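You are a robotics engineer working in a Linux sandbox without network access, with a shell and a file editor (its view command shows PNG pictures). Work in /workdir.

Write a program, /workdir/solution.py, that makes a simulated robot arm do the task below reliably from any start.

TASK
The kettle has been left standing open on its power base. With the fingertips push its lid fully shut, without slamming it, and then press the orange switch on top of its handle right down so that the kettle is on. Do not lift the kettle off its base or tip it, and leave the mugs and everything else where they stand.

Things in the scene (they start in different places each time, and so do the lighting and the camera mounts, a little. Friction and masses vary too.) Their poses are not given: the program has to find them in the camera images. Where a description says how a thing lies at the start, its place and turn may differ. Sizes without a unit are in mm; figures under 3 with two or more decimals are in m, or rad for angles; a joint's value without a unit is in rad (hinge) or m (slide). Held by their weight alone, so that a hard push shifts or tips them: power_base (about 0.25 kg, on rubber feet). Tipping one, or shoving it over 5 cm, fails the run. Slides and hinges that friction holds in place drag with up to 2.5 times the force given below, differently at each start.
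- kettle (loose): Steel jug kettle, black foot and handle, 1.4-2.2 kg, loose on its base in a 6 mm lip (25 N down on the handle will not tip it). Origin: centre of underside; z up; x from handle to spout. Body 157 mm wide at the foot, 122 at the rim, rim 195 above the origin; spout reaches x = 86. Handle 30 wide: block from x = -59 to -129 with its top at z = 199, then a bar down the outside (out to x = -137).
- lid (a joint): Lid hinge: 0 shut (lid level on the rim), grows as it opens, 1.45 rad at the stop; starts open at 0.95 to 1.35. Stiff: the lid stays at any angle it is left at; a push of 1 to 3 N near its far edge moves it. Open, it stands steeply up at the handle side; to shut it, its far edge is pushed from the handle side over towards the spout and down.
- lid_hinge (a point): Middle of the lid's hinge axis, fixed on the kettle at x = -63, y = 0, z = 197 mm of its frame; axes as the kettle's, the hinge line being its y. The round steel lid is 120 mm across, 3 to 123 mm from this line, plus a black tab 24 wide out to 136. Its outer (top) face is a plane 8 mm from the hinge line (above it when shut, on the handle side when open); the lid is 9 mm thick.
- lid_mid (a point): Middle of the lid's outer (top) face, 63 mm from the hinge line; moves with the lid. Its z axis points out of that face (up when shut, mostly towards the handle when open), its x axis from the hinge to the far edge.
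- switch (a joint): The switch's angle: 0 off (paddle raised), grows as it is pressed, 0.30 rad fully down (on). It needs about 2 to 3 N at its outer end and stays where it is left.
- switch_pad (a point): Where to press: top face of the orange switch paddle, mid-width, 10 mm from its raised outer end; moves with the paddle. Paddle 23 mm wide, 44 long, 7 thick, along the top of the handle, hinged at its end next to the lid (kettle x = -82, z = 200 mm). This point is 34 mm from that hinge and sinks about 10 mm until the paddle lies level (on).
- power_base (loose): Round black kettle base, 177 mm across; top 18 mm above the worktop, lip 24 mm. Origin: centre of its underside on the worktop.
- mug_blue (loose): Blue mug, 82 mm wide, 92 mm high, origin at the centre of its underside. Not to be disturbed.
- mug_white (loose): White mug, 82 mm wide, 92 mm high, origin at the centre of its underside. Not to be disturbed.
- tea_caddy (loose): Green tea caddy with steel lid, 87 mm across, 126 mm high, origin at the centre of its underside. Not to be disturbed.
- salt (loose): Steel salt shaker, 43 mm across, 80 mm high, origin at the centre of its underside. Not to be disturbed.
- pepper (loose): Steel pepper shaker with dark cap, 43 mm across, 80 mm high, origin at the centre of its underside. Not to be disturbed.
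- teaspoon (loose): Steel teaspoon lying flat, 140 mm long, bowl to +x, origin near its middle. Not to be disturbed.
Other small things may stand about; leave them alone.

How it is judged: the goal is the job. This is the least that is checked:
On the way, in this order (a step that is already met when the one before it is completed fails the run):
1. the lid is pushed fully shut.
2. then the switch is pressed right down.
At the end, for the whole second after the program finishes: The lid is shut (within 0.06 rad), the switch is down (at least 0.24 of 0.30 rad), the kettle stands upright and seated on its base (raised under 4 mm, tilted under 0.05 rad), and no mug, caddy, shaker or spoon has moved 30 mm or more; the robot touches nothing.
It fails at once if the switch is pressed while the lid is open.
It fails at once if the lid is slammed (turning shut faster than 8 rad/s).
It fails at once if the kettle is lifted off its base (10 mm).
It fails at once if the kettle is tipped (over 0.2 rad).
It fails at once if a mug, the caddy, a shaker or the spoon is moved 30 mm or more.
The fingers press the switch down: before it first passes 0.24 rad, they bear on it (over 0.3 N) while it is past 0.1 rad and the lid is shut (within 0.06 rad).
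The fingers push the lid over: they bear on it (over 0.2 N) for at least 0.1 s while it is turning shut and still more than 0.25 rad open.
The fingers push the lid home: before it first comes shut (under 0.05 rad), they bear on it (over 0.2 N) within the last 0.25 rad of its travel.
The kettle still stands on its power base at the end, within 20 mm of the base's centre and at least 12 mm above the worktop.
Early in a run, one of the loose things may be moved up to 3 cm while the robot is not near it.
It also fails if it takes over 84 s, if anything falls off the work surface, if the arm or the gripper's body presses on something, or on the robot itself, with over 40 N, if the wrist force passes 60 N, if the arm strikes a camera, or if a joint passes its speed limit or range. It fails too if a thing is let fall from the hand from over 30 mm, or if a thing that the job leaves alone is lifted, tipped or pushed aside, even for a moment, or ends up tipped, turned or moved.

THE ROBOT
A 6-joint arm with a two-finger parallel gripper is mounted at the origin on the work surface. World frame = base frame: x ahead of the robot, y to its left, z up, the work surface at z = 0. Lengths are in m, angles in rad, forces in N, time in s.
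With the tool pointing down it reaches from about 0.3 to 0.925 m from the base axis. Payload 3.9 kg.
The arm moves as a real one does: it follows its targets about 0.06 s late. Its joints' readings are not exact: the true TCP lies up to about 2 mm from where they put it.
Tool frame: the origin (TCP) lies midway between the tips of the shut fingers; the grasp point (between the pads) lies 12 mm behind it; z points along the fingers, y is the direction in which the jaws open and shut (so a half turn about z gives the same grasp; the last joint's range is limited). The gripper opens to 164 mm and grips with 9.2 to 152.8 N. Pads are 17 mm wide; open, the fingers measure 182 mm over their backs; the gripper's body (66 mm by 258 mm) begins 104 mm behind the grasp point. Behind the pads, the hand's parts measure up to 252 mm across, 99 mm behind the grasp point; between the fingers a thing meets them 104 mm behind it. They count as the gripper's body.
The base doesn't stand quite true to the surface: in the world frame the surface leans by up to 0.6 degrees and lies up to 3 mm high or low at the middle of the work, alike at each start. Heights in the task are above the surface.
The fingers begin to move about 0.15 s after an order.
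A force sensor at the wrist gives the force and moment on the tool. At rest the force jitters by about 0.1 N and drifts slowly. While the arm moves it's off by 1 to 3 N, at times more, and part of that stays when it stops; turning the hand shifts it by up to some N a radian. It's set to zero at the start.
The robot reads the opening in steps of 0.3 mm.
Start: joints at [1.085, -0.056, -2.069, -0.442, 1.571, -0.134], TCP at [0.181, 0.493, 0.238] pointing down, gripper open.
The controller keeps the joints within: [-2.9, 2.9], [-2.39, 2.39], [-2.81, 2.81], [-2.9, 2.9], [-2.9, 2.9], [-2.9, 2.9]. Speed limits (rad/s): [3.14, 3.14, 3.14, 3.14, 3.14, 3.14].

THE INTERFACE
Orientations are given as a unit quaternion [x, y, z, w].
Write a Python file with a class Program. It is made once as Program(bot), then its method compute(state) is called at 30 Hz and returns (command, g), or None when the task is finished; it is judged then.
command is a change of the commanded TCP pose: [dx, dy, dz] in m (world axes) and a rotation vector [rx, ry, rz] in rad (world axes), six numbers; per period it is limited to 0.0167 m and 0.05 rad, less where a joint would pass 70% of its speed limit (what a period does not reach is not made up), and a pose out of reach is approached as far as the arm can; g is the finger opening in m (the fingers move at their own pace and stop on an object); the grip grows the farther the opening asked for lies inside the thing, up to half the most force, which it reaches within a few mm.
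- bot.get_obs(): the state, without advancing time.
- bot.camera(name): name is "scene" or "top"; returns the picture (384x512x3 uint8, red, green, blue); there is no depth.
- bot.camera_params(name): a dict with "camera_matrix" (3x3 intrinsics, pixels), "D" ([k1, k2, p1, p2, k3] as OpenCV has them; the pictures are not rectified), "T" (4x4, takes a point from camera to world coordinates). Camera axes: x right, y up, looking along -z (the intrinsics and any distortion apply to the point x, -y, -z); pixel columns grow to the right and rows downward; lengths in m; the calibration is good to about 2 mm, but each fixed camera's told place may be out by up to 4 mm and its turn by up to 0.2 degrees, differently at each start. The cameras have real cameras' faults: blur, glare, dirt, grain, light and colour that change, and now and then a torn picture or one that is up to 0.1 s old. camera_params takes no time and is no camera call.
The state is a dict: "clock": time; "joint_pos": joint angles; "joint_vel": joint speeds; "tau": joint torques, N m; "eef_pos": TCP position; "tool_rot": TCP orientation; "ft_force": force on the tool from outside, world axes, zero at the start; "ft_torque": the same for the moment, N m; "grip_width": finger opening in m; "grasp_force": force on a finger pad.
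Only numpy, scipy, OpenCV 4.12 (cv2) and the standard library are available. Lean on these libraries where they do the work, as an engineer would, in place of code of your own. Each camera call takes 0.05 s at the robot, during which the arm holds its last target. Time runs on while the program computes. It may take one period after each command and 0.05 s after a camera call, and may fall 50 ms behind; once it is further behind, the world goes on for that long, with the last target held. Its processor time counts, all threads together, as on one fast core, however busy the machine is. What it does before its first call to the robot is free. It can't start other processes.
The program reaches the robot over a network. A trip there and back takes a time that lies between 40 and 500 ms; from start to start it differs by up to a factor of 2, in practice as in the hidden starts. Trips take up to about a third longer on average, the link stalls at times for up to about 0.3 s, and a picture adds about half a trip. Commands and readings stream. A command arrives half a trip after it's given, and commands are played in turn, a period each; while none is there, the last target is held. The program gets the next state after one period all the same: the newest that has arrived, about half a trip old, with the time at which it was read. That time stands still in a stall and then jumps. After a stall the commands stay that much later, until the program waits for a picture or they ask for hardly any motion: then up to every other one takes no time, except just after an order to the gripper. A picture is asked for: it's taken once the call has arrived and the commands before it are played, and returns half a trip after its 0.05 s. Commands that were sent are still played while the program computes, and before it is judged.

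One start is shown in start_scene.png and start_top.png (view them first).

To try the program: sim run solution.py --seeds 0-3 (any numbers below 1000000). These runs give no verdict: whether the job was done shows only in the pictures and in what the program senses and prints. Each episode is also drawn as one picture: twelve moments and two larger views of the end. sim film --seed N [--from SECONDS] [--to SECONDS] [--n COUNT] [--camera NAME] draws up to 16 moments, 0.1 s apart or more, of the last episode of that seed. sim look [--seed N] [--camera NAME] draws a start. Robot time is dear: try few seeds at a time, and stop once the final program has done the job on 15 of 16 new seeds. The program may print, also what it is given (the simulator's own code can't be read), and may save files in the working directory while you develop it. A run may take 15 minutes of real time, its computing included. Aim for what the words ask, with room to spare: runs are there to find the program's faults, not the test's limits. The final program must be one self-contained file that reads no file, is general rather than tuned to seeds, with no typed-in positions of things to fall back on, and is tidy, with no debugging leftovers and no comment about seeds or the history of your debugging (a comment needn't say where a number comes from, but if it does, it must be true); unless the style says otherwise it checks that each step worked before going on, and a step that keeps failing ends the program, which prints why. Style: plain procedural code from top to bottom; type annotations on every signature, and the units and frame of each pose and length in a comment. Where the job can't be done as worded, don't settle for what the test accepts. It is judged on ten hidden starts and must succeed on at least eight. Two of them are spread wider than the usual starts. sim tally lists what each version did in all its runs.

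View /workdir/start_scene.png

View /workdir/start_top.png

```bash
cd /workdir; ls -la; sim --help; sim run --help; sim look --help; sim film --help; nproc; python3 -c "import numpy,scipy,cv2;print(numpy.__version__,scipy.__version__,cv2.__version__)"; python3 -m pip list 2>/dev/null
```

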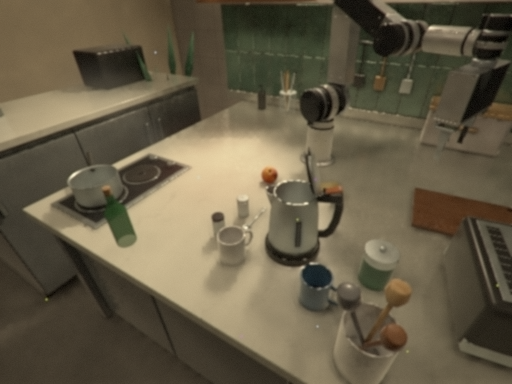

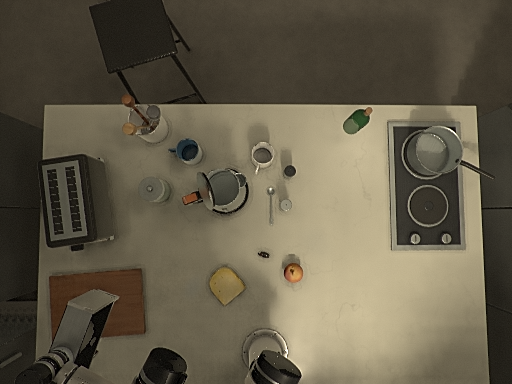

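```text
total 500
drwxr-xr-x  3 agent agent   4096 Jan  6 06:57 .
drwxr-xr-x 23 root  root    4096 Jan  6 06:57 ..
drwxr-xr-x  2 agent agent   4096 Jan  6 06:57 pics
-rw-r--r--  1 agent agent 245586 Jan  1  1970 start_scene.png
-rw-r--r--  1 agent agent 249942 Jan  1  1970 start_top.png
usage: sim [-h] {run,look,film,tally} ...

positional arguments:
  {run,look,film,tally}

options:
  -h, --help            show this help message and exit
usage: sim run [-h] [--seeds SEEDS] [--film] program

positional arguments:
  program

options:
  -h, --help     show this help message and exit
  --seeds SEEDS
  --film
usage: sim look [-h] [--seed SEED] [--camera CAMERA]

options:
  -h, --help       show this help message and exit
  --seed SEED
  --camera CAMERA
usage: sim film [-h] [--seed SEED] [--from START] [--to STOP] [--n N]
                [--camera CAMERA]

options:
  -h, --help       show this help message and exit
  --seed SEED
  --from START
  --to STOP
  --n N
  --camera CAMERA
4
2.3.5 1.16.1 4.12.0
```

```bash
cd /workdir; mkdir -p data; cat > cap.py <<'E'
import numpy as np, pickle, time, os
class Program:
    def __init__(s, bot):
        s.bot=bot
    def compute(s, st):
        b=s.bot
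        d={'state':st,'par':{n:b.camera_params(n) for n in('scene','top')},'img':{'scene':[],'top':[]}}
        for i in range(3):
            for n in('scene','top'):
                d['img'][n].append(b.camera(n)); print(n,b.get_obs()['clock'])
        print(st, d['par'])
        k=len(os.listdir('/workdir/data'))
        pickle.dump(d,open('/workdir/data/c%d_%d.pkl'%(k,int(time.time()*1000)%100000),'wb'))
        return None
E
time sim run cap.py --seeds 0-1; ls data pics; sim look --seed 2; sim tally
```

```text
seed 0: ran (5.81 s)
  peaks (forces smoothed over 0.04 s; joint_speed as a share of its limit): {'wrist_N': 0.05, 'joint_speed': 0.0}
  printed:
    scene 0.5167
    top 1.2333
    scene 2.0667
    top 2.8083
    scene 3.5833
    top 4.2833
    {'clock': 0.0, 'joint_pos': array([ 1.08479636, -0.05623208, -2.06895497, -0.44137231,  1.57079741,
           -0.13420861]), 'joint_vel': array([ 1.35981180e-03, -1.18045886e-03, -2.43267860e-03, -1.39013343e-03,
           -2.14214414e-03,  6.91092534e-05]), 'tau': array([ 3.70971884e-02, -3.11153160e+01,  3.32844686e+01, -7.83337879e+00,
            1.53039075e-02,  5.94859779e-03]), 'eef_pos': array([0.18085376, 0.49271309, 0.23833873]), 'tool_rot': array([ 8.19932897e-01,  5.72459577e-01, -2.46659243e-04,  1.26332521e-04]), 'ft_force': array([0., 0., 0.]), 'ft_torque': array([-7.89929833e-05, -1.11145651e-03,  6.72331603e-04]), 'grasp_force': 0.0, 'grip_width': 0.164152} {'scene': {'camera_matrix': array([[279.46666667,   0.        , 258.61466667],
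           [  0.        , 279.46666667, 194.7       ],
           [  0.        ,   0.        ,   1.        ]]), 'D': array([0., 0., 0., 0., 0.]), 'T': array([[-0.50384928, -0.50988237,  0.69724879,  1.17893179],
           [ 0.8637837 , -0.30086039,  0.4041791 ,  0.37925244],
           [ 0.00369074,  0.80591749,  0.59201637,  0.66420777],
           [ 0.        ,  0.        ,  0.        ,  1.        ]])}, 'top': {'camera_matrix': array([[345.69066667,   0.        , 259.22266667],
           [  0.        , 345.25333333, 191.72933333],
           [  0.        ,   0.        ,   1.        ]]), 'D': array([-0.0562 ,  0.06441,  0.0006 ,  0.00081, -0.02084]), 'T': array([[-0.00593141,  0.99680598, -0.07964079,  0.51672744],
           [-0.99996759, -0.00547888,  0.00589956,  0.0330586 ],
           [ 0.00544437,  0.0796732 ,  0.99680617,  1.31440076],
           [ 0.        ,  0.        ,  0.        ,  1.        ]])}}
seed 1: ran (6.15 s)
  peaks (forces smoothed over 0.04 s; joint_speed as a share of its limit): {'wrist_N': 0.05, 'joint_speed': 0.0}
  printed:
    scene 0.5583
    top 1.2417
    scene 2.2167
    top 2.9833
    scene 3.7583
    top 4.5667
    {'clock': 0.0, 'joint_pos': array([ 1.08480038, -0.05622839, -2.06896059, -0.44137632,  1.57079855,
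           -0.13419796]), 'joint_vel': array([-0.00047727,  0.00011456, -0.00204086, -0.00039505,  0.00296989,
            0.00238709]), 'tau': array([ 4.02874695e-02, -3.11346076e+01,  3.32917499e+01, -7.83119399e+00,
            3.15608701e-02,  1.37639140e-02]), 'eef_pos': array([0.18085078, 0.49271268, 0.23833465]), 'tool_rot': array([ 8.19934792e-01,  5.72456861e-01, -2.49273576e-04,  1.27040695e-04]), 'ft_force': array([0., 0., 0.]), 'ft_torque': array([0.01288241, 0.00858778, 0.00485423]), 'grasp_force': 0.0, 'grip_width': 0.164152} {'scene': {'camera_matrix': array([[279.46666667,   0.        , 258.61466667],
           [  0.        , 279.46666667, 194.7       ],
           [  0.        ,   0.        ,   1.        ]]), 'D': array([0., 0., 0., 0., 0.]), 'T': array([[-0.4656725 , -0.50593012,  0.72607427,  1.18087312],
           [ 0.88494882, -0.26977926,  0.37958496,  0.35713815],
           [ 0.00383631,  0.81930084,  0.57335104,  0.62781976],
           [ 0.        ,  0.        ,  0.        ,  1.        ]])}, 'top': {'camera_matrix': array([[345.69066667,   0.        , 259.22266667],
           [  0.        , 345.25333333, 191.72933333],
           [  0.        ,   0.        ,   1.        ]]), 'D': array([-0.0562 ,  0.06441,  0.0006 ,  0.00081, -0.02084]), 'T': array([[-0.02019581,  0.99580782, -0.08921276,  0.50168681],
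           [-0.99979409, -0.01993868,  0.00377249,  0.04294845],
           [ 0.00197789,  0.08927058,  0.99600545,  1.33701125],
           [ 0.        ,  0.        ,  0.        ,  1.        ]])}}
2 run
data:
c0_70861.pkl
c1_71246.pkl

pics:
picture: /workdir/pics/look_1.png
version 1, cap.py: 2 runs, on seeds 0-1; peak wrist force 0 N, highest fall 0 mm, largest shift of a thing to be left alone 0 mm
The program as it stands hasn't run.

real	0m6.254s
user	0m0.017s
sys	0m0.009s
```

```bash
cd /workdir; sed -i 's/range(3)/range(2)/; s/print(st, d\[.par.\])//; s/; print(n,b.get_obs()\[.clock.\])//' cap.py; sim run cap.py --seeds 2-9 | grep ran; ls data
cat > view.py <<'E'
import pickle,glob,cv2,numpy as np
fs=sorted(glob.glob('data/*.pkl'))
for n in('scene','top'):
    ims=[pickle.load(open(f,'rb'))['img'][n][0][:,:,::-1] for f in fs]
    ims+= [ims[0]*0]*(12-len(ims))
    cv2.imwrite('all_%s.png'%n,np.vstack([np.hstack(ims[i:i+3]) for i in range(0,12,3)]))
E
python3 view.py
```

View /workdir/all_scene.png

View /workdir/all_top.png

```text
seed 2: ran (3.58 s)
seed 3: ran (3.86 s)
seed 4: ran (4.72 s)
seed 5: ran (4.72 s)
seed 6: ran (3.58 s)
seed 7: ran (4.42 s)
seed 8: ran (5.09 s)
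seed 9: ran (4.76 s)
c0_70861.pkl
c1_71246.pkl
c2_90136.pkl
c3_91168.pkl
c4_91649.pkl
c5_91870.pkl
c6_95302.pkl
c7_96728.pkl
c8_97589.pkl
c9_97786.pkl
```

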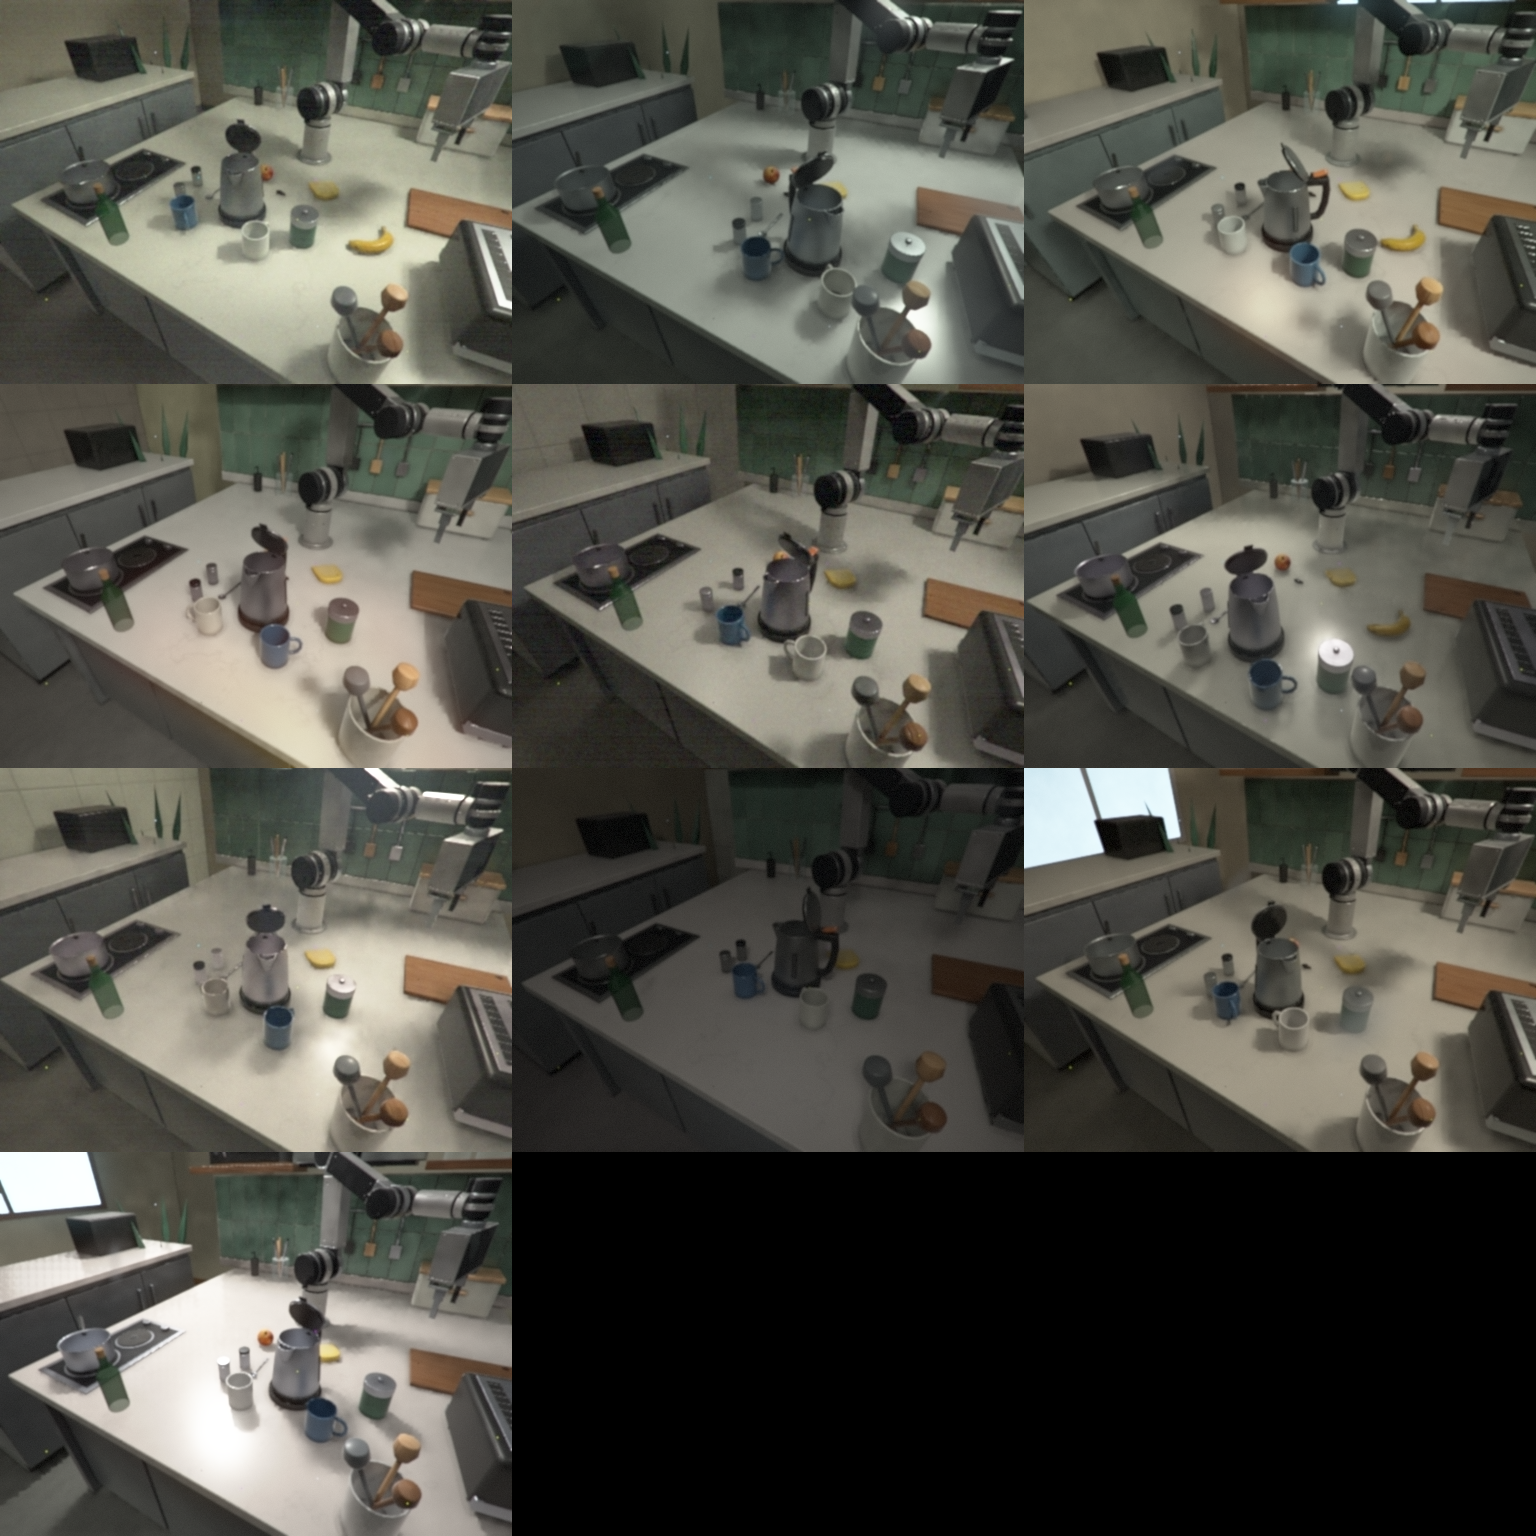

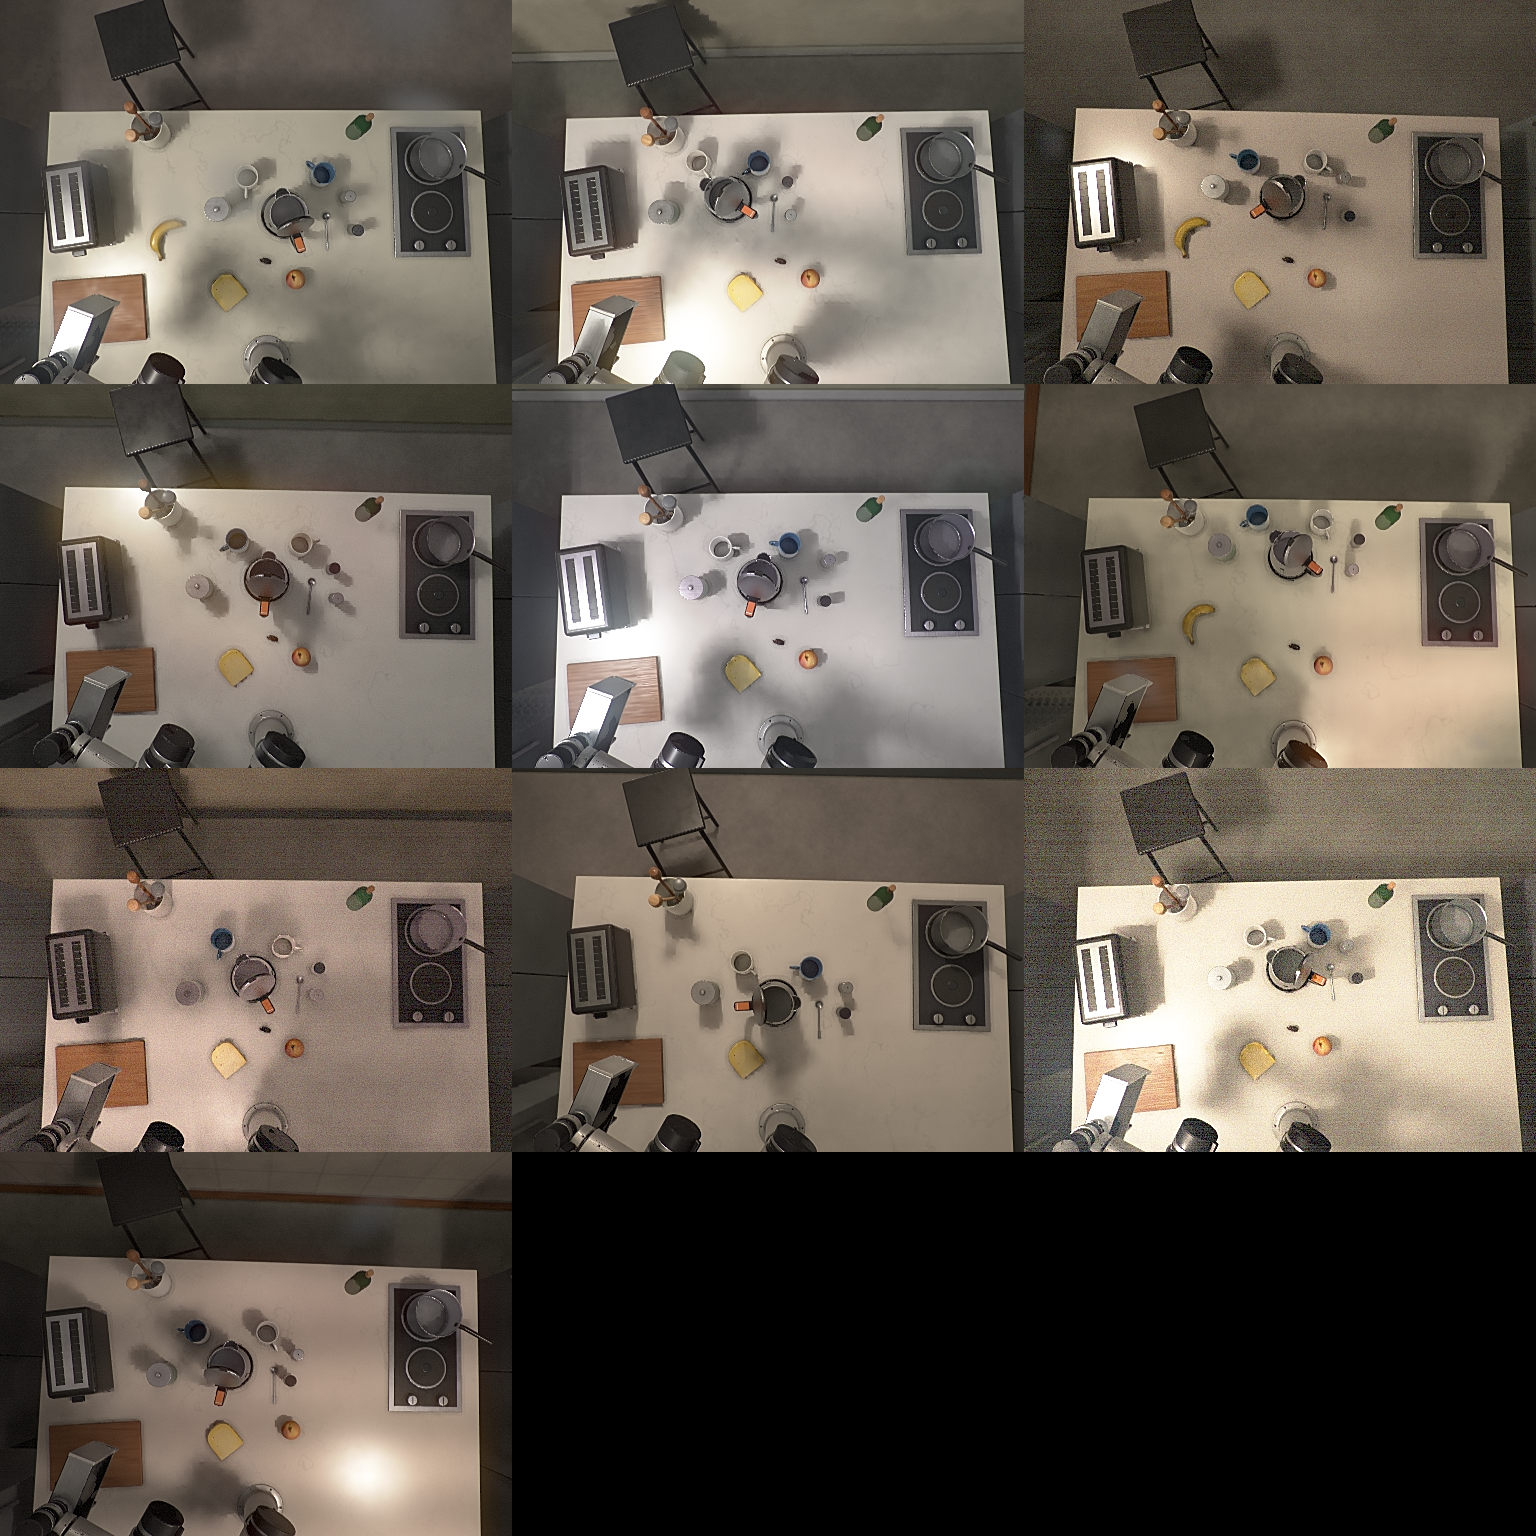

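```bash
cd /workdir; cat > view2.py <<'E'
import pickle,glob,cv2,numpy as np
fs=sorted(glob.glob('data/*.pkl'))
ct=[(288,215),(220,200),(257,198),(266,196),(248,198),(268,170),(254,208),(262,235),(266,200),(228,215)]
cs=[(242,175),(304,215),(265,198),(265,195),(275,205),(232,215),(266,195),(290,175),(255,192),(298,200)]
for n,c,h,k in(('scene',cs,65,3),('top',ct,40,5)):
    ims=[]
    for f,(x,y) in zip(fs,c):
        a=np.mean(pickle.load(open(f,'rb'))['img'][n],0)[y-h:y+h,x-h:x+h,::-1]
        a=np.clip(a*230/np.percentile(a,98),0,255).astype('u1')
        ims.append(cv2.resize(a,None,fx=k,fy=k,interpolation=cv2.INTER_CUBIC))
    ims+= [ims[0]*0]*(12-len(ims))
    cv2.imwrite('all_%s.png'%n,np.vstack([np.hstack(ims[i:i+4]) for i in range(0,12,4)]))
E
python3 view2.py
```

View /workdir/all_scene.png

View /workdir/all_top.png

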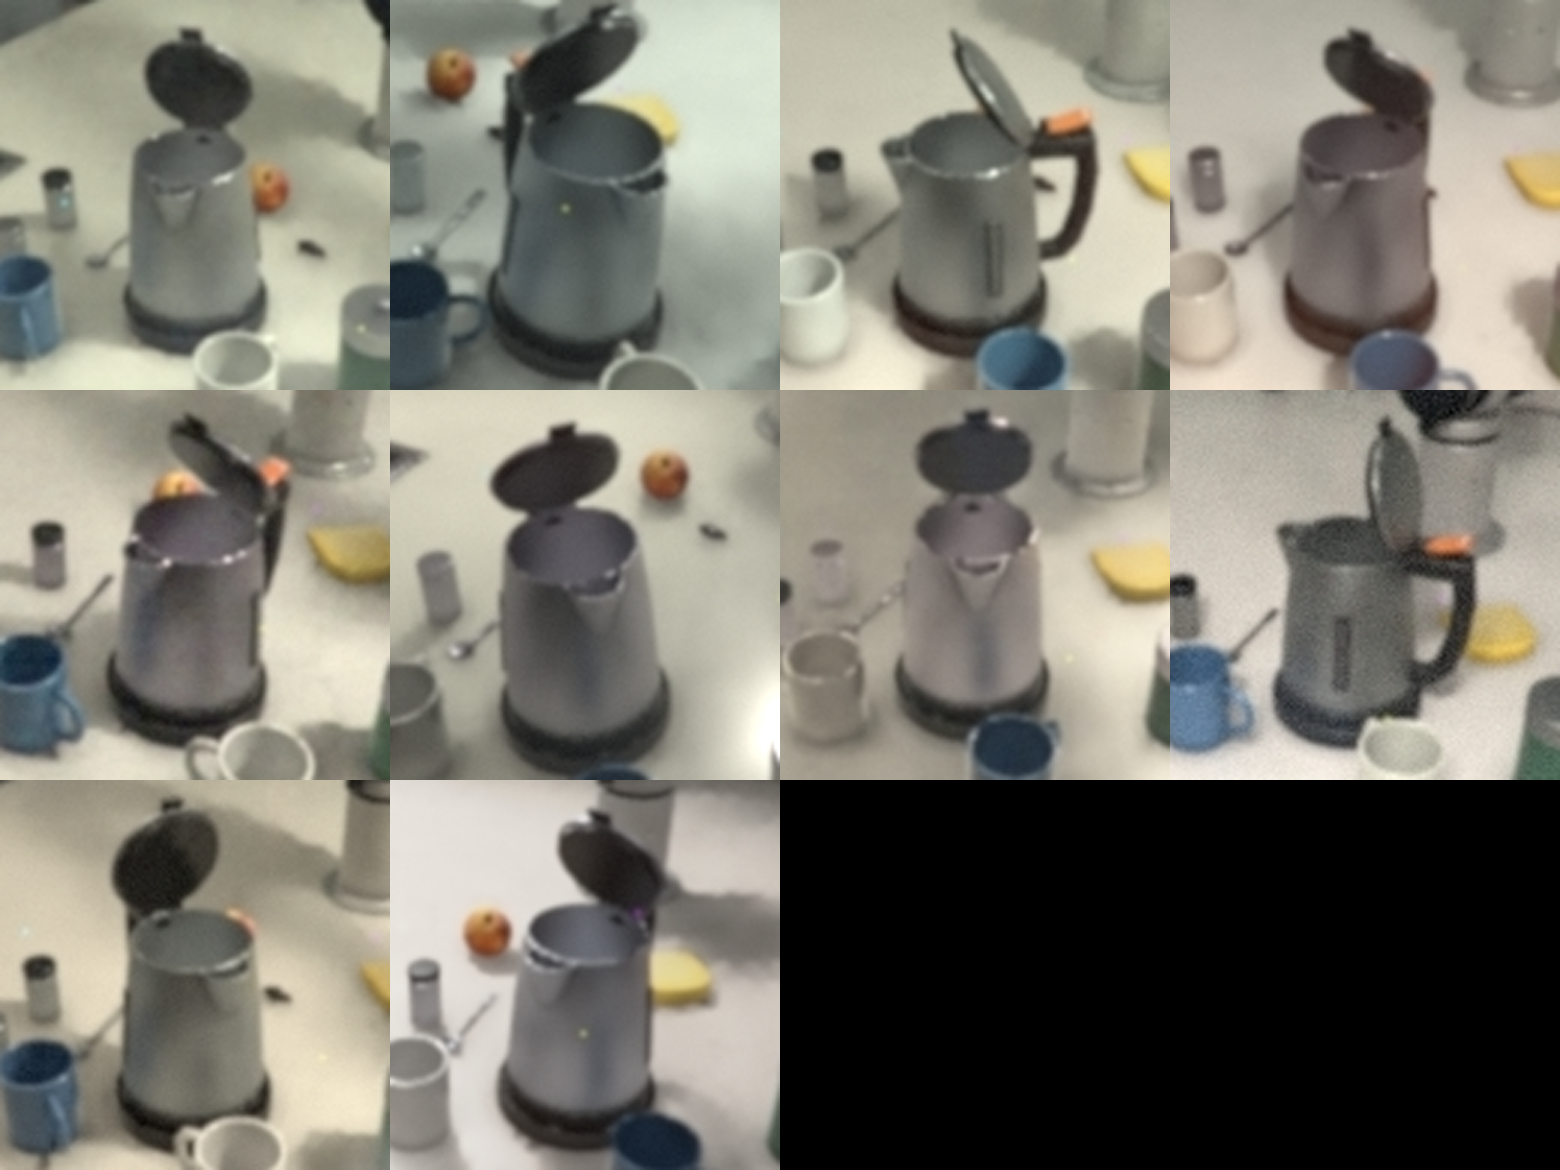

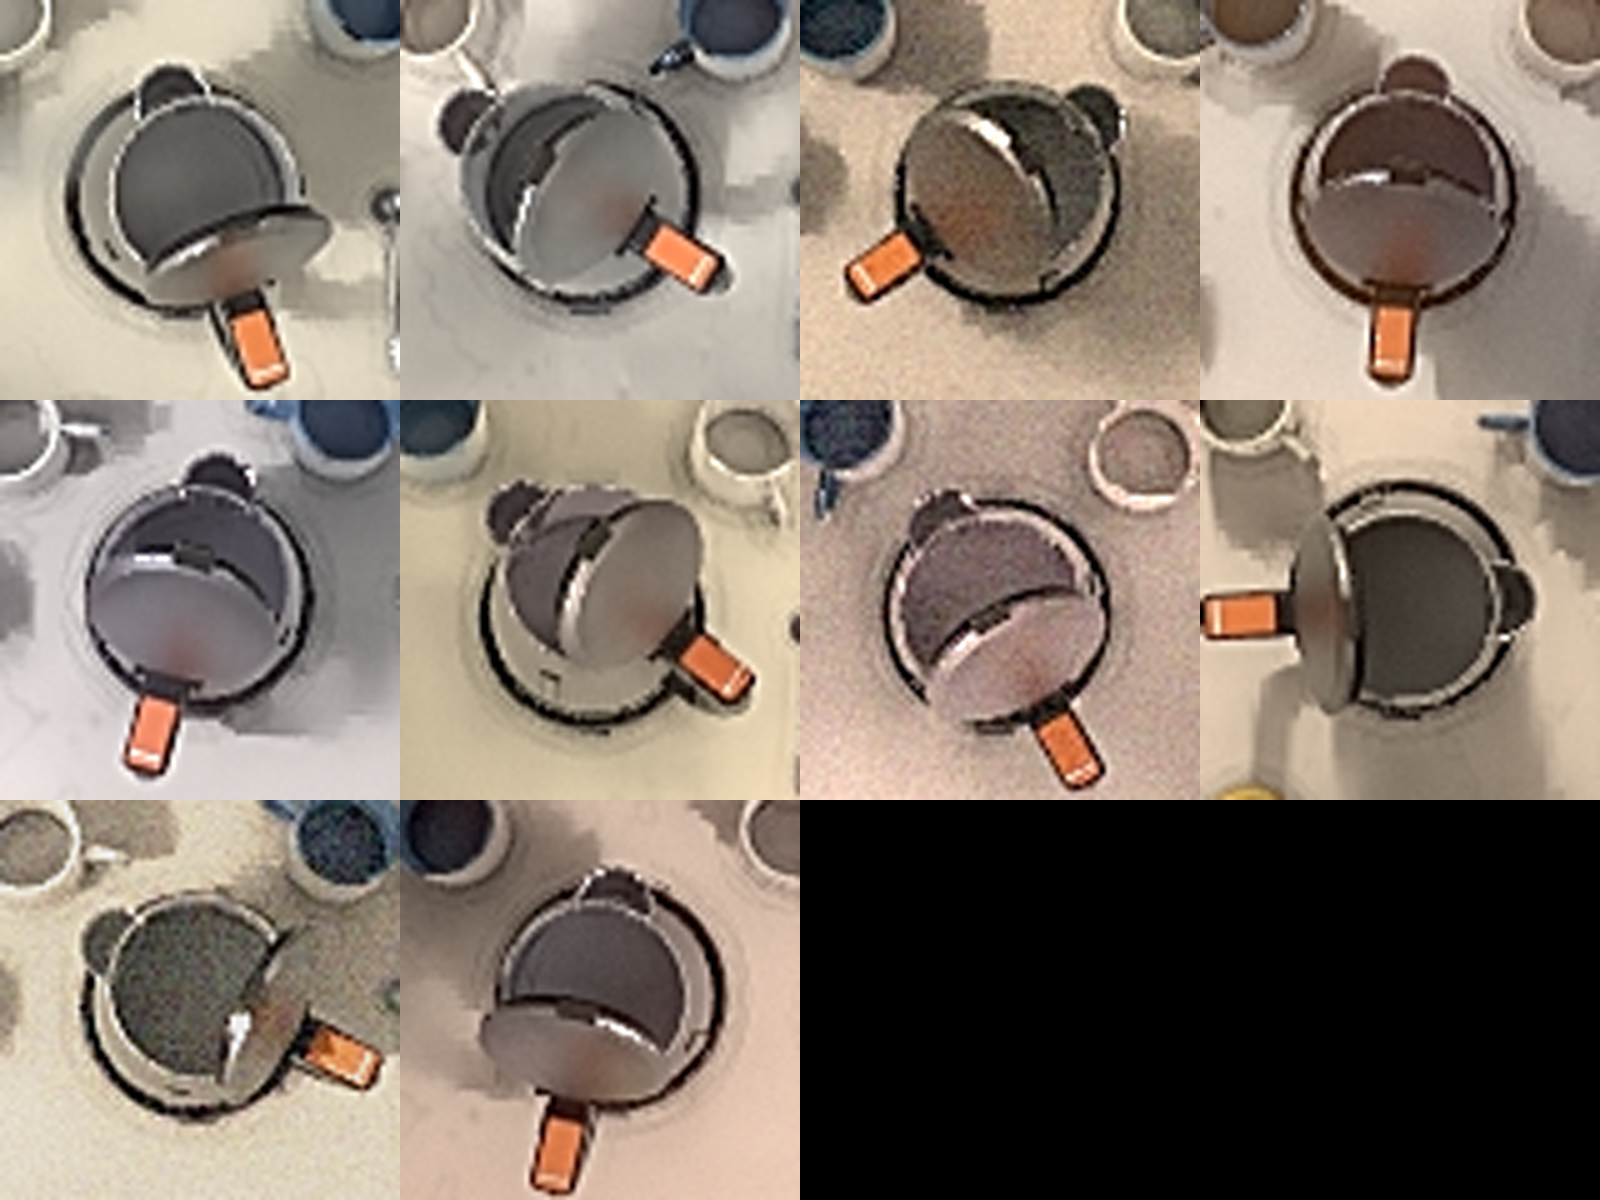

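```bash
cd /workdir; cat > per.py <<'E'
from typing import Any, NamedTuple, Optional
import cv2
import numpy as np
from scipy.ndimage import map_coordinates
from scipy.optimize import minimize

BASE_RADIUS = 0.0885
BASE_LIP_Z = 0.024
SEAT_Z = 0.018
PADDLE_MID = np.array([-0.102, 0.0, 0.210])
PADDLE_AREA = 0.023 * 0.044

class Kettle(NamedTuple):
    origin: np.ndarray
    yaw: float

def project(points, cam):
    to_cam = np.diag([1.0, -1.0, -1.0, 1.0]) @ np.linalg.inv(cam["T"])
    local = points.reshape(-1, 3) @ to_cam[:3, :3].T + to_cam[:3, 3]
    pixels, _ = cv2.projectPoints(local, np.zeros(3), np.zeros(3), cam["camera_matrix"], cam["D"])
    return pixels.reshape(points.shape[:-1] + (2,))

def unproject(pixels, height, cam):
    flat = cv2.undistortPoints(pixels.reshape(-1, 1, 2).astype(float), cam["camera_matrix"], cam["D"])[:, 0]
    rays = np.column_stack([flat[:, 0], -flat[:, 1], -np.ones(len(flat))]) @ cam["T"][:3, :3].T
    eye = cam["T"][:3, 3]
    return eye + rays * (height - eye[2]) / rays[:, 2:]

def find_paddles(picture, cam):
    rgb = cv2.GaussianBlur(picture.astype(np.float32), (0, 0), 0.7)
    rgb *= rgb.mean() / rgb.mean(axis=(0, 1))
    red, green, blue = cv2.split(rgb)
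    orange = (red - np.maximum(green, blue)) / (red + 10.0)
    height = SEAT_Z + PADDLE_MID[2]
    pixel_area = (cam["T"][2, 3] - height) ** 2 / cam["camera_matrix"][0, 0] ** 2
    found = []
    for level in (0.15, 0.22, 0.3, 0.4):
        count, labels, stats, _ = cv2.connectedComponentsWithStats((orange > level).astype(np.uint8))
        for i in range(1, count):
            if not 0.4 < stats[i, cv2.CC_STAT_AREA] * pixel_area / PADDLE_AREA < 2.2:
                continue
            rows, cols = np.nonzero(labels == i)
            weight = (red - np.maximum(green, blue))[rows, cols]
            keep = weight > 0.5*np.percentile(weight, 80)
            points = unproject(np.column_stack([cols, rows])[keep], height, cam)[:, :2]
            spread, axes = np.linalg.eigh(np.cov(points.T))
            size = np.sqrt(12*spread)
            found.append((points.mean(0), axes[:, 1], size, level, np.percentile(orange[rows,cols],80)))
    return found

def ring_contrast(log_grey, centres, cam):
    turn = np.linspace(0, 2*np.pi, 72, endpoint=False)
    out = np.column_stack([np.cos(turn), np.sin(turn)])
    centres = np.atleast_2d(centres)
    rim = centres[:, None] + BASE_RADIUS*out
    z = np.where(np.sum((cam["T"][:2,3]-rim)*out, -1) > 0, 0.0, BASE_LIP_Z)
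    vals=[]
    for d in (0.004,-0.004):
        px = project(np.dstack([rim+d*out, z]), cam)
        vals.append(map_coordinates(log_grey, [px[...,1], px[...,0]], order=1, mode="nearest"))
    return np.tanh((vals[0]-vals[1])/0.8).mean(-1)
E
cat > t.py <<'E'
import pickle,glob,time
from per import *
ims=[]
for f in sorted(glob.glob('data/*.pkl')):
    d=pickle.load(open(f,'rb')); cam=d['par']['top']; print(f)
    for im in d['img']['top'][::len(d['img']['top'])-1]:
        lg=np.log(cv2.GaussianBlur(cv2.cvtColor(im,cv2.COLOR_RGB2GRAY).astype('f4'),(0,0),0.7)+8)
        res=[]
        for p,ax,size,lv,o in find_paddles(im,cam):
            a0=np.arctan2(ax[1],ax[0]); A=a0+np.r_[np.arange(-.3,.31,.03),np.pi+np.arange(-.3,.31,.03)]
            C=p+0.102*np.c_[np.cos(A),np.sin(A)]
            s=ring_contrast(lg,C,cam); c=C[s.argmax()]
            r=minimize(lambda c:-ring_contrast(lg,c,cam)[0],c,method='Nelder-Mead',options=dict(initial_simplex=c+np.array([[0,0],[.003,0],[0,.003]]),xatol=1e-4,fatol=1e-3))
            v=r.x-p; y=np.arctan2(v[1],v[0])
            res.append((-r.fun,lv,o,*size*1e3,*p*1e3,*r.x*1e3,np.hypot(*v)*1e3,y,(y-a0+np.pi/2)%np.pi-np.pi/2))
        res.sort(reverse=True)
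        np.set_printoptions(precision=2,suppress=True,linewidth=160)
        print(np.array(res[:5]))
E
python3 t.py
python3 - <<'E'
import pickle,glob,cv2,numpy as np
ims=[]
for f in sorted(glob.glob('/workdir/data/*.pkl')):
    d=pickle.load(open(f,'rb'))['img']['top']; ims.append(np.clip(128+2*(d[-1].astype(int)-d[0]),0,255).astype('u1')[100:300,130:390])
cv2.imwrite('/workdir/diff.png',np.vstack([np.hstack(ims[:5]),np.hstack(ims[5:])]))
E
```

View /workdir/diff.png

```text
data/c0_70861.pkl
[[  0.4    0.3    0.37  18.38  31.29 443.77 -96.87 536.03 -69.47  96.24   0.29  -0.1 ]
 [  0.4    0.22   0.36  22.28  41.94 440.17 -97.39 536.05 -69.38  99.89   0.28  -0.02]
 [  0.4    0.15   0.35  22.54  43.58 439.2  -97.49 535.99 -69.9  100.65   0.28  -0.02]
 [  0.09   0.22   0.32  52.75  56.47 333.31 -79.21 282.86   2.02  95.62   2.13   0.12]
 [  0.07   0.3    0.37  17.55  46.34 332.92 -63.37 433.3  -46.75 101.74   0.16   0.24]]
[[  0.4    0.15   0.35  22.54  43.58 439.2  -97.49 536.   -69.97 100.64   0.28  -0.02]
 [  0.4    0.22   0.36  22.29  41.14 440.31 -97.28 535.98 -69.95  99.49   0.28  -0.04]
 [  0.4    0.3    0.37  18.38  31.29 443.77 -96.87 535.95 -69.98  96.02   0.28  -0.1 ]
 [  0.09   0.22   0.31  53.75  56.72 332.89 -79.54 282.76   2.01  95.73   2.12   0.01]
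 [  0.07   0.3    0.38  17.12  44.77 333.24 -62.98 433.36 -46.72 101.43   0.16   0.24]]
data/c1_71246.pkl
[[  0.47   0.22   0.36  22.68  38.52 541.86 116.54 599.24 204.35 104.89   0.99  -0.02]
 [  0.47   0.15   0.35  22.7   40.28 541.12 115.64 599.29 204.31 106.05   0.99   0.  ]
 [  0.47   0.3    0.38  22.22  29.08 543.73 119.11 599.28 204.3  101.71   0.99  -0.01]
 [  0.08   0.3    0.36  17.64  46.19 325.64 -58.23 434.13 -15.03 116.78   0.38   0.47]
 [  0.07   0.22   0.28  22.09 116.09 858.35 435.27 794.42 359.67  99.01  -2.27   0.15]]
[[  0.47   0.3    0.38  22.17  28.7  543.52 118.99 599.26 204.35 101.95   0.99  -0.07]
 [  0.47   0.22   0.36  22.74  38.78 541.84 116.33 599.28 204.36 105.11   0.99  -0.04]
 [  0.47   0.15   0.35  22.59  40.83 540.97 115.45 599.32 204.35 106.33   0.99   0.01]
 [  0.08   0.3    0.36  17.64  46.19 325.64 -58.23 434.19 -14.99 116.85   0.38   0.47]
 [  0.07   0.22   0.28  22.26 117.56 858.39 435.32 793.83 360.95  98.49  -2.29   0.14]]
data/c2_90136.pkl
[[  0.57   0.22   0.34  23.7   41.75 544.14 110.24 606.49  26.74 104.21  -0.93   0.02]
 [  0.57   0.15   0.33  23.95  43.76 543.02 111.62 606.44  26.74 105.96  -0.93   0.04]
 [  0.57   0.3    0.36  19.45  29.65 545.09 108.25 606.53  26.76 102.06  -0.92  -0.27]
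 [  0.11   0.22   0.26  18.2   45.27 160.01 657.03  62.87 658.73  97.16   3.12   0.05]
 [  0.1    0.15   0.2   26.37  39.08 571.66  62.39 605.07 161.62 104.7    1.25  -0.15]]
[[  0.58   0.22   0.34  24.    41.73 543.79 110.06 606.55  26.78 104.28  -0.92   0.  ]
 [  0.58   0.3    0.35  20.16  29.09 545.65 108.06 606.57  26.77 101.59  -0.93  -0.13]
 [  0.58   0.15   0.34  23.93  44.16 543.44 111.12 606.57  26.78 105.35  -0.93   0.02]
 [  0.12   0.22   0.23   9.72  57.2  316.48 615.67 346.38 721.13 109.62   1.29  -0.23]
 [  0.12   0.22   0.25  15.77  51.49 157.71 657.76  66.43 658.95  91.28   3.13   0.06]]
data/c3_91168.pkl
[[   0.63    0.3     0.36   20.67   33.42  488.4    33.53  586.33   27.48   98.12   -0.06   -0.12]
 [   0.15    0.22    0.32   16.7   102.43  417.77  619.55  457.75  725.69  113.42    1.21   -0.29]
 [   0.14    0.15    0.3    26.13  118.03  421.96  623.86  448.5   722.12  101.78    1.31   -0.16]
 [   0.1     0.15    0.22   18.54   35.62  653.09   23.33  676.36  117.28   96.79    1.33   -0.17]
 [   0.05    0.15    0.23   27.93   29.83  616.4  -189.16  511.   -178.15  105.98    3.04   -0.31]]
[[  0.63   0.3    0.36  21.02  33.44 488.53  33.7  586.35  27.48  98.02  -0.06  -0.15]
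 [  0.15   0.15   0.29  26.18 121.37 421.9  626.32 452.97 722.86 101.42   1.26  -0.18]
 [  0.15   0.22   0.33  16.83 103.04 417.68 622.62 447.99 720.94 102.89   1.27  -0.21]
 [  0.13   0.22   0.24  26.56  76.22 195.22 650.46 100.66 686.84 101.32   2.77  -0.23]
 [  0.1    0.15   0.21  17.93  35.56 653.49  23.13 676.46 117.29  96.91   1.33  -0.15]]
data/c4_91649.pkl
[[  0.56   0.22   0.38  23.06  40.73 491.6  100.62 591.45  71.84 103.92  -0.28   0.03]
 [  0.56   0.3    0.38  23.53  30.84 494.86  99.26 591.42  71.84 100.38  -0.28  -0.04]
 [  0.56   0.15   0.37  23.03  43.4  491.01 100.7  591.47  71.84 104.52  -0.28  -0.04]
 [  0.06   0.22   0.32  53.35  55.92 328.93 -77.14 279.09   8.58  99.15   2.1    0.1 ]
 [  0.05   0.3    0.38  17.63  46.37 328.81 -60.49 432.01 -27.78 108.25   0.31   0.39]]
[[  0.56   0.15   0.37  23.03  43.4  491.01 100.7  591.43  71.86 104.48  -0.28  -0.04]
 [  0.56   0.22   0.38  23.06  40.73 491.6  100.62 591.45  71.84 103.92  -0.28   0.03]
 [  0.56   0.3    0.38  23.53  30.84 494.86  99.26 591.4   71.9  100.34  -0.28  -0.04]
 [  0.06   0.22   0.24  19.11  33.59 880.2  442.7  779.26 420.06 103.44  -2.92  -0.34]
 [  0.06   0.22   0.32  53.01  56.04 329.11 -77.02 279.07   8.63  99.19   2.1    0.01]]
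data/c5_91870.pkl
[[   0.45    0.22    0.38   23.2    40.7   635.33  -56.79  702.12   22.45  103.64    0.87   -0.07]
 [   0.45    0.3     0.39   22.97   31.22  637.84  -53.23  702.18   22.45   99.33    0.87    0.12]
 [   0.45    0.15    0.37   24.02   42.27  635.62  -56.55  702.1    22.44  103.24    0.87   -0.07]
 [   0.19    0.15    0.22   42.51   91.72  425.38 -587.58  450.31 -678.91   94.67   -1.3     0.2 ]
 [   0.19    0.15    0.22   10.84  148.28  284.46 -706.83  450.34 -678.93  168.21    0.17    0.17]]
[[   0.45    0.3     0.39   22.97   31.22  637.84  -53.23  702.22   22.46   99.36    0.87    0.12]
 [   0.45    0.22    0.38   22.87   40.93  635.43  -56.88  702.22   22.47  103.71    0.87   -0.07]
 [   0.45    0.15    0.38   23.6    42.16  635.52  -56.65  702.16   22.43  103.41    0.87   -0.04]
 [   0.18    0.15    0.22   11.37  144.56  286.45 -707.03  450.28 -678.99  166.22    0.17    0.18]
 [   0.18    0.15    0.22   40.48   91.86  424.01 -587.49  450.33 -678.93   95.15   -1.29    0.24]]
data/c6_95302.pkl
[[  0.61   0.22   0.35  23.44  41.41 463.88  -2.12 550.23  46.89  99.29   0.52  -0.01]
 [  0.61   0.15   0.34  23.21  43.05 463.19  -2.56 550.22  46.86 100.09   0.52  -0.03]
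 [  0.61   0.3    0.36  20.41  30.26 466.28  -1.31 550.23  46.93  96.82   0.52   0.01]
 [  0.1    0.3    0.4   22.8   52.62 328.84 -70.13 429.8  -39.23 105.59   0.3    0.17]
 [  0.09   0.22   0.33  54.71  56.17 330.82 -85.83 276.27  -4.7   97.76   2.16   0.02]]
[[  0.61   0.15   0.34  23.44  43.48 463.26  -2.28 550.29  47.22 100.12   0.52  -0.07]
 [  0.61   0.3    0.36  23.29  29.53 466.16  -0.72 550.32  47.17  96.83   0.52  -0.13]
 [  0.61   0.22   0.35  24.4   34.6  466.    -0.8  550.27  47.17  96.96   0.52  -0.04]
 [  0.04   0.22   0.27  21.13 111.24 858.88 425.73 932.28 498.24 103.17   0.78   0.02]
 [  0.03   0.22   0.35  53.9   56.45 331.94 -85.17 234.3  -41.89 106.81   2.72   0.12]]
data/c7_96728.pkl
[[  0.56   0.15   0.35  23.28  42.16 450.16 137.65 457.81  35.24 102.7   -1.5   -0.04]
 [  0.56   0.22   0.35  23.78  33.72 450.47 133.72 457.85  35.18  98.81  -1.5   -0.06]
 [  0.56   0.3    0.36  21.88  27.94 450.   133.68 457.84  35.03  98.96  -1.49  -0.33]
 [  0.11   0.22   0.26  18.15  56.74 864.82 436.24 778.77 384.   100.67  -2.6   -0.33]
 [  0.09   0.15   0.24  23.83 117.02 858.46 427.89 945.65 473.9   98.59   0.49  -0.26]]
[[  0.56   0.15   0.35  23.28  42.16 450.16 137.65 457.82  35.27 102.66  -1.5   -0.04]
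 [  0.56   0.3    0.36  22.03  27.25 449.55 133.81 457.87  35.28  98.89  -1.49  -0.12]
 [  0.56   0.22   0.35  23.78  33.72 450.47 133.72 457.82  35.3   98.7   -1.5   -0.06]
 [  0.11   0.22   0.26  18.15  56.74 864.82 436.24 779.02 383.58 100.68  -2.59  -0.32]
 [  0.11   0.15   0.25  24.19 114.87 859.72 429.15 778.85 383.56  92.84  -2.63  -0.23]]
data/c8_97589.pkl
[[   0.54    0.22    0.33   22.14   32.8   547.21  -72.53  593.83   10.57   95.28    1.06   -0.43]
 [   0.54    0.15    0.31   24.92   41.95  543.73  -75.85  593.83   10.52   99.86    1.05   -0.16]
 [   0.04    0.22    0.25   23.86   36.88  883.55  444.26  812.53  388.23   90.47   -2.47    0.04]
 [   0.02    0.22    0.31   56.64   62.56  331.99  -81.18  319.48 -182.07  101.67   -1.69   -0.14]
 [   0.02    0.15    0.24   24.01  119.52  866.79  430.78  923.89  515.66  102.3     0.98    0.24]]
[[  0.54   0.22   0.36  23.31  32.03 546.79 -72.28 593.71  10.36  95.02   1.05  -0.46]
 [  0.54   0.15   0.32  25.34  41.83 544.2  -75.9  593.65  10.36  99.43   1.05  -0.17]
 [  0.07   0.22   0.3   57.11  63.83 331.8  -81.41 287.07   1.28  94.01   2.07   0.19]
 [  0.04   0.15   0.21  10.38  93.48 291.43 392.99 170.9  365.3  123.67  -2.92   0.18]
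 [  0.03   0.15   0.19  29.75  41.78 215.09 395.32 288.61 376.05  76.    -0.26   0.18]]
data/c9_97786.pkl
[[   0.54    0.22    0.34   25.45   45.86  428.53  144.82  527.92  128.28  100.76   -0.16    0.06]
 [   0.54    0.3     0.34   24.55   32.13  431.63  145.07  527.93  128.31   97.74   -0.17   -0.22]
 [   0.54    0.15    0.33   25.31   47.02  427.85  144.81  527.93  128.29  101.44   -0.16    0.05]
 [   0.29    0.15    0.31   26.48   47.37   51.82   13.96 -105.17  -40.05  166.02   -2.81   -0.12]
 [   0.26    0.22    0.44   22.58   37.4    16.69   34.02  -81.9   -43.4   125.36   -2.48    0.18]]
[[   0.55    0.22    0.34   25.63   46.21  428.3   145.04  527.64  128.43  100.71   -0.17    0.06]
 [   0.55    0.3     0.35   24.14   33.5   432.51  144.52  527.63  128.44   96.46   -0.17   -0.11]
 [   0.55    0.15    0.33   25.88   47.48  427.45  144.99  527.63  128.44  101.54   -0.16    0.06]
 [   0.3     0.22    0.31   21.6    39.95   53.51   17.14 -105.28  -40.19  168.82   -2.8     0.08]
 [   0.26    0.15    0.43   25.13   39.42   16.54   33.79  -79.9   -42.66  123.07   -2.47    0.08]]
```

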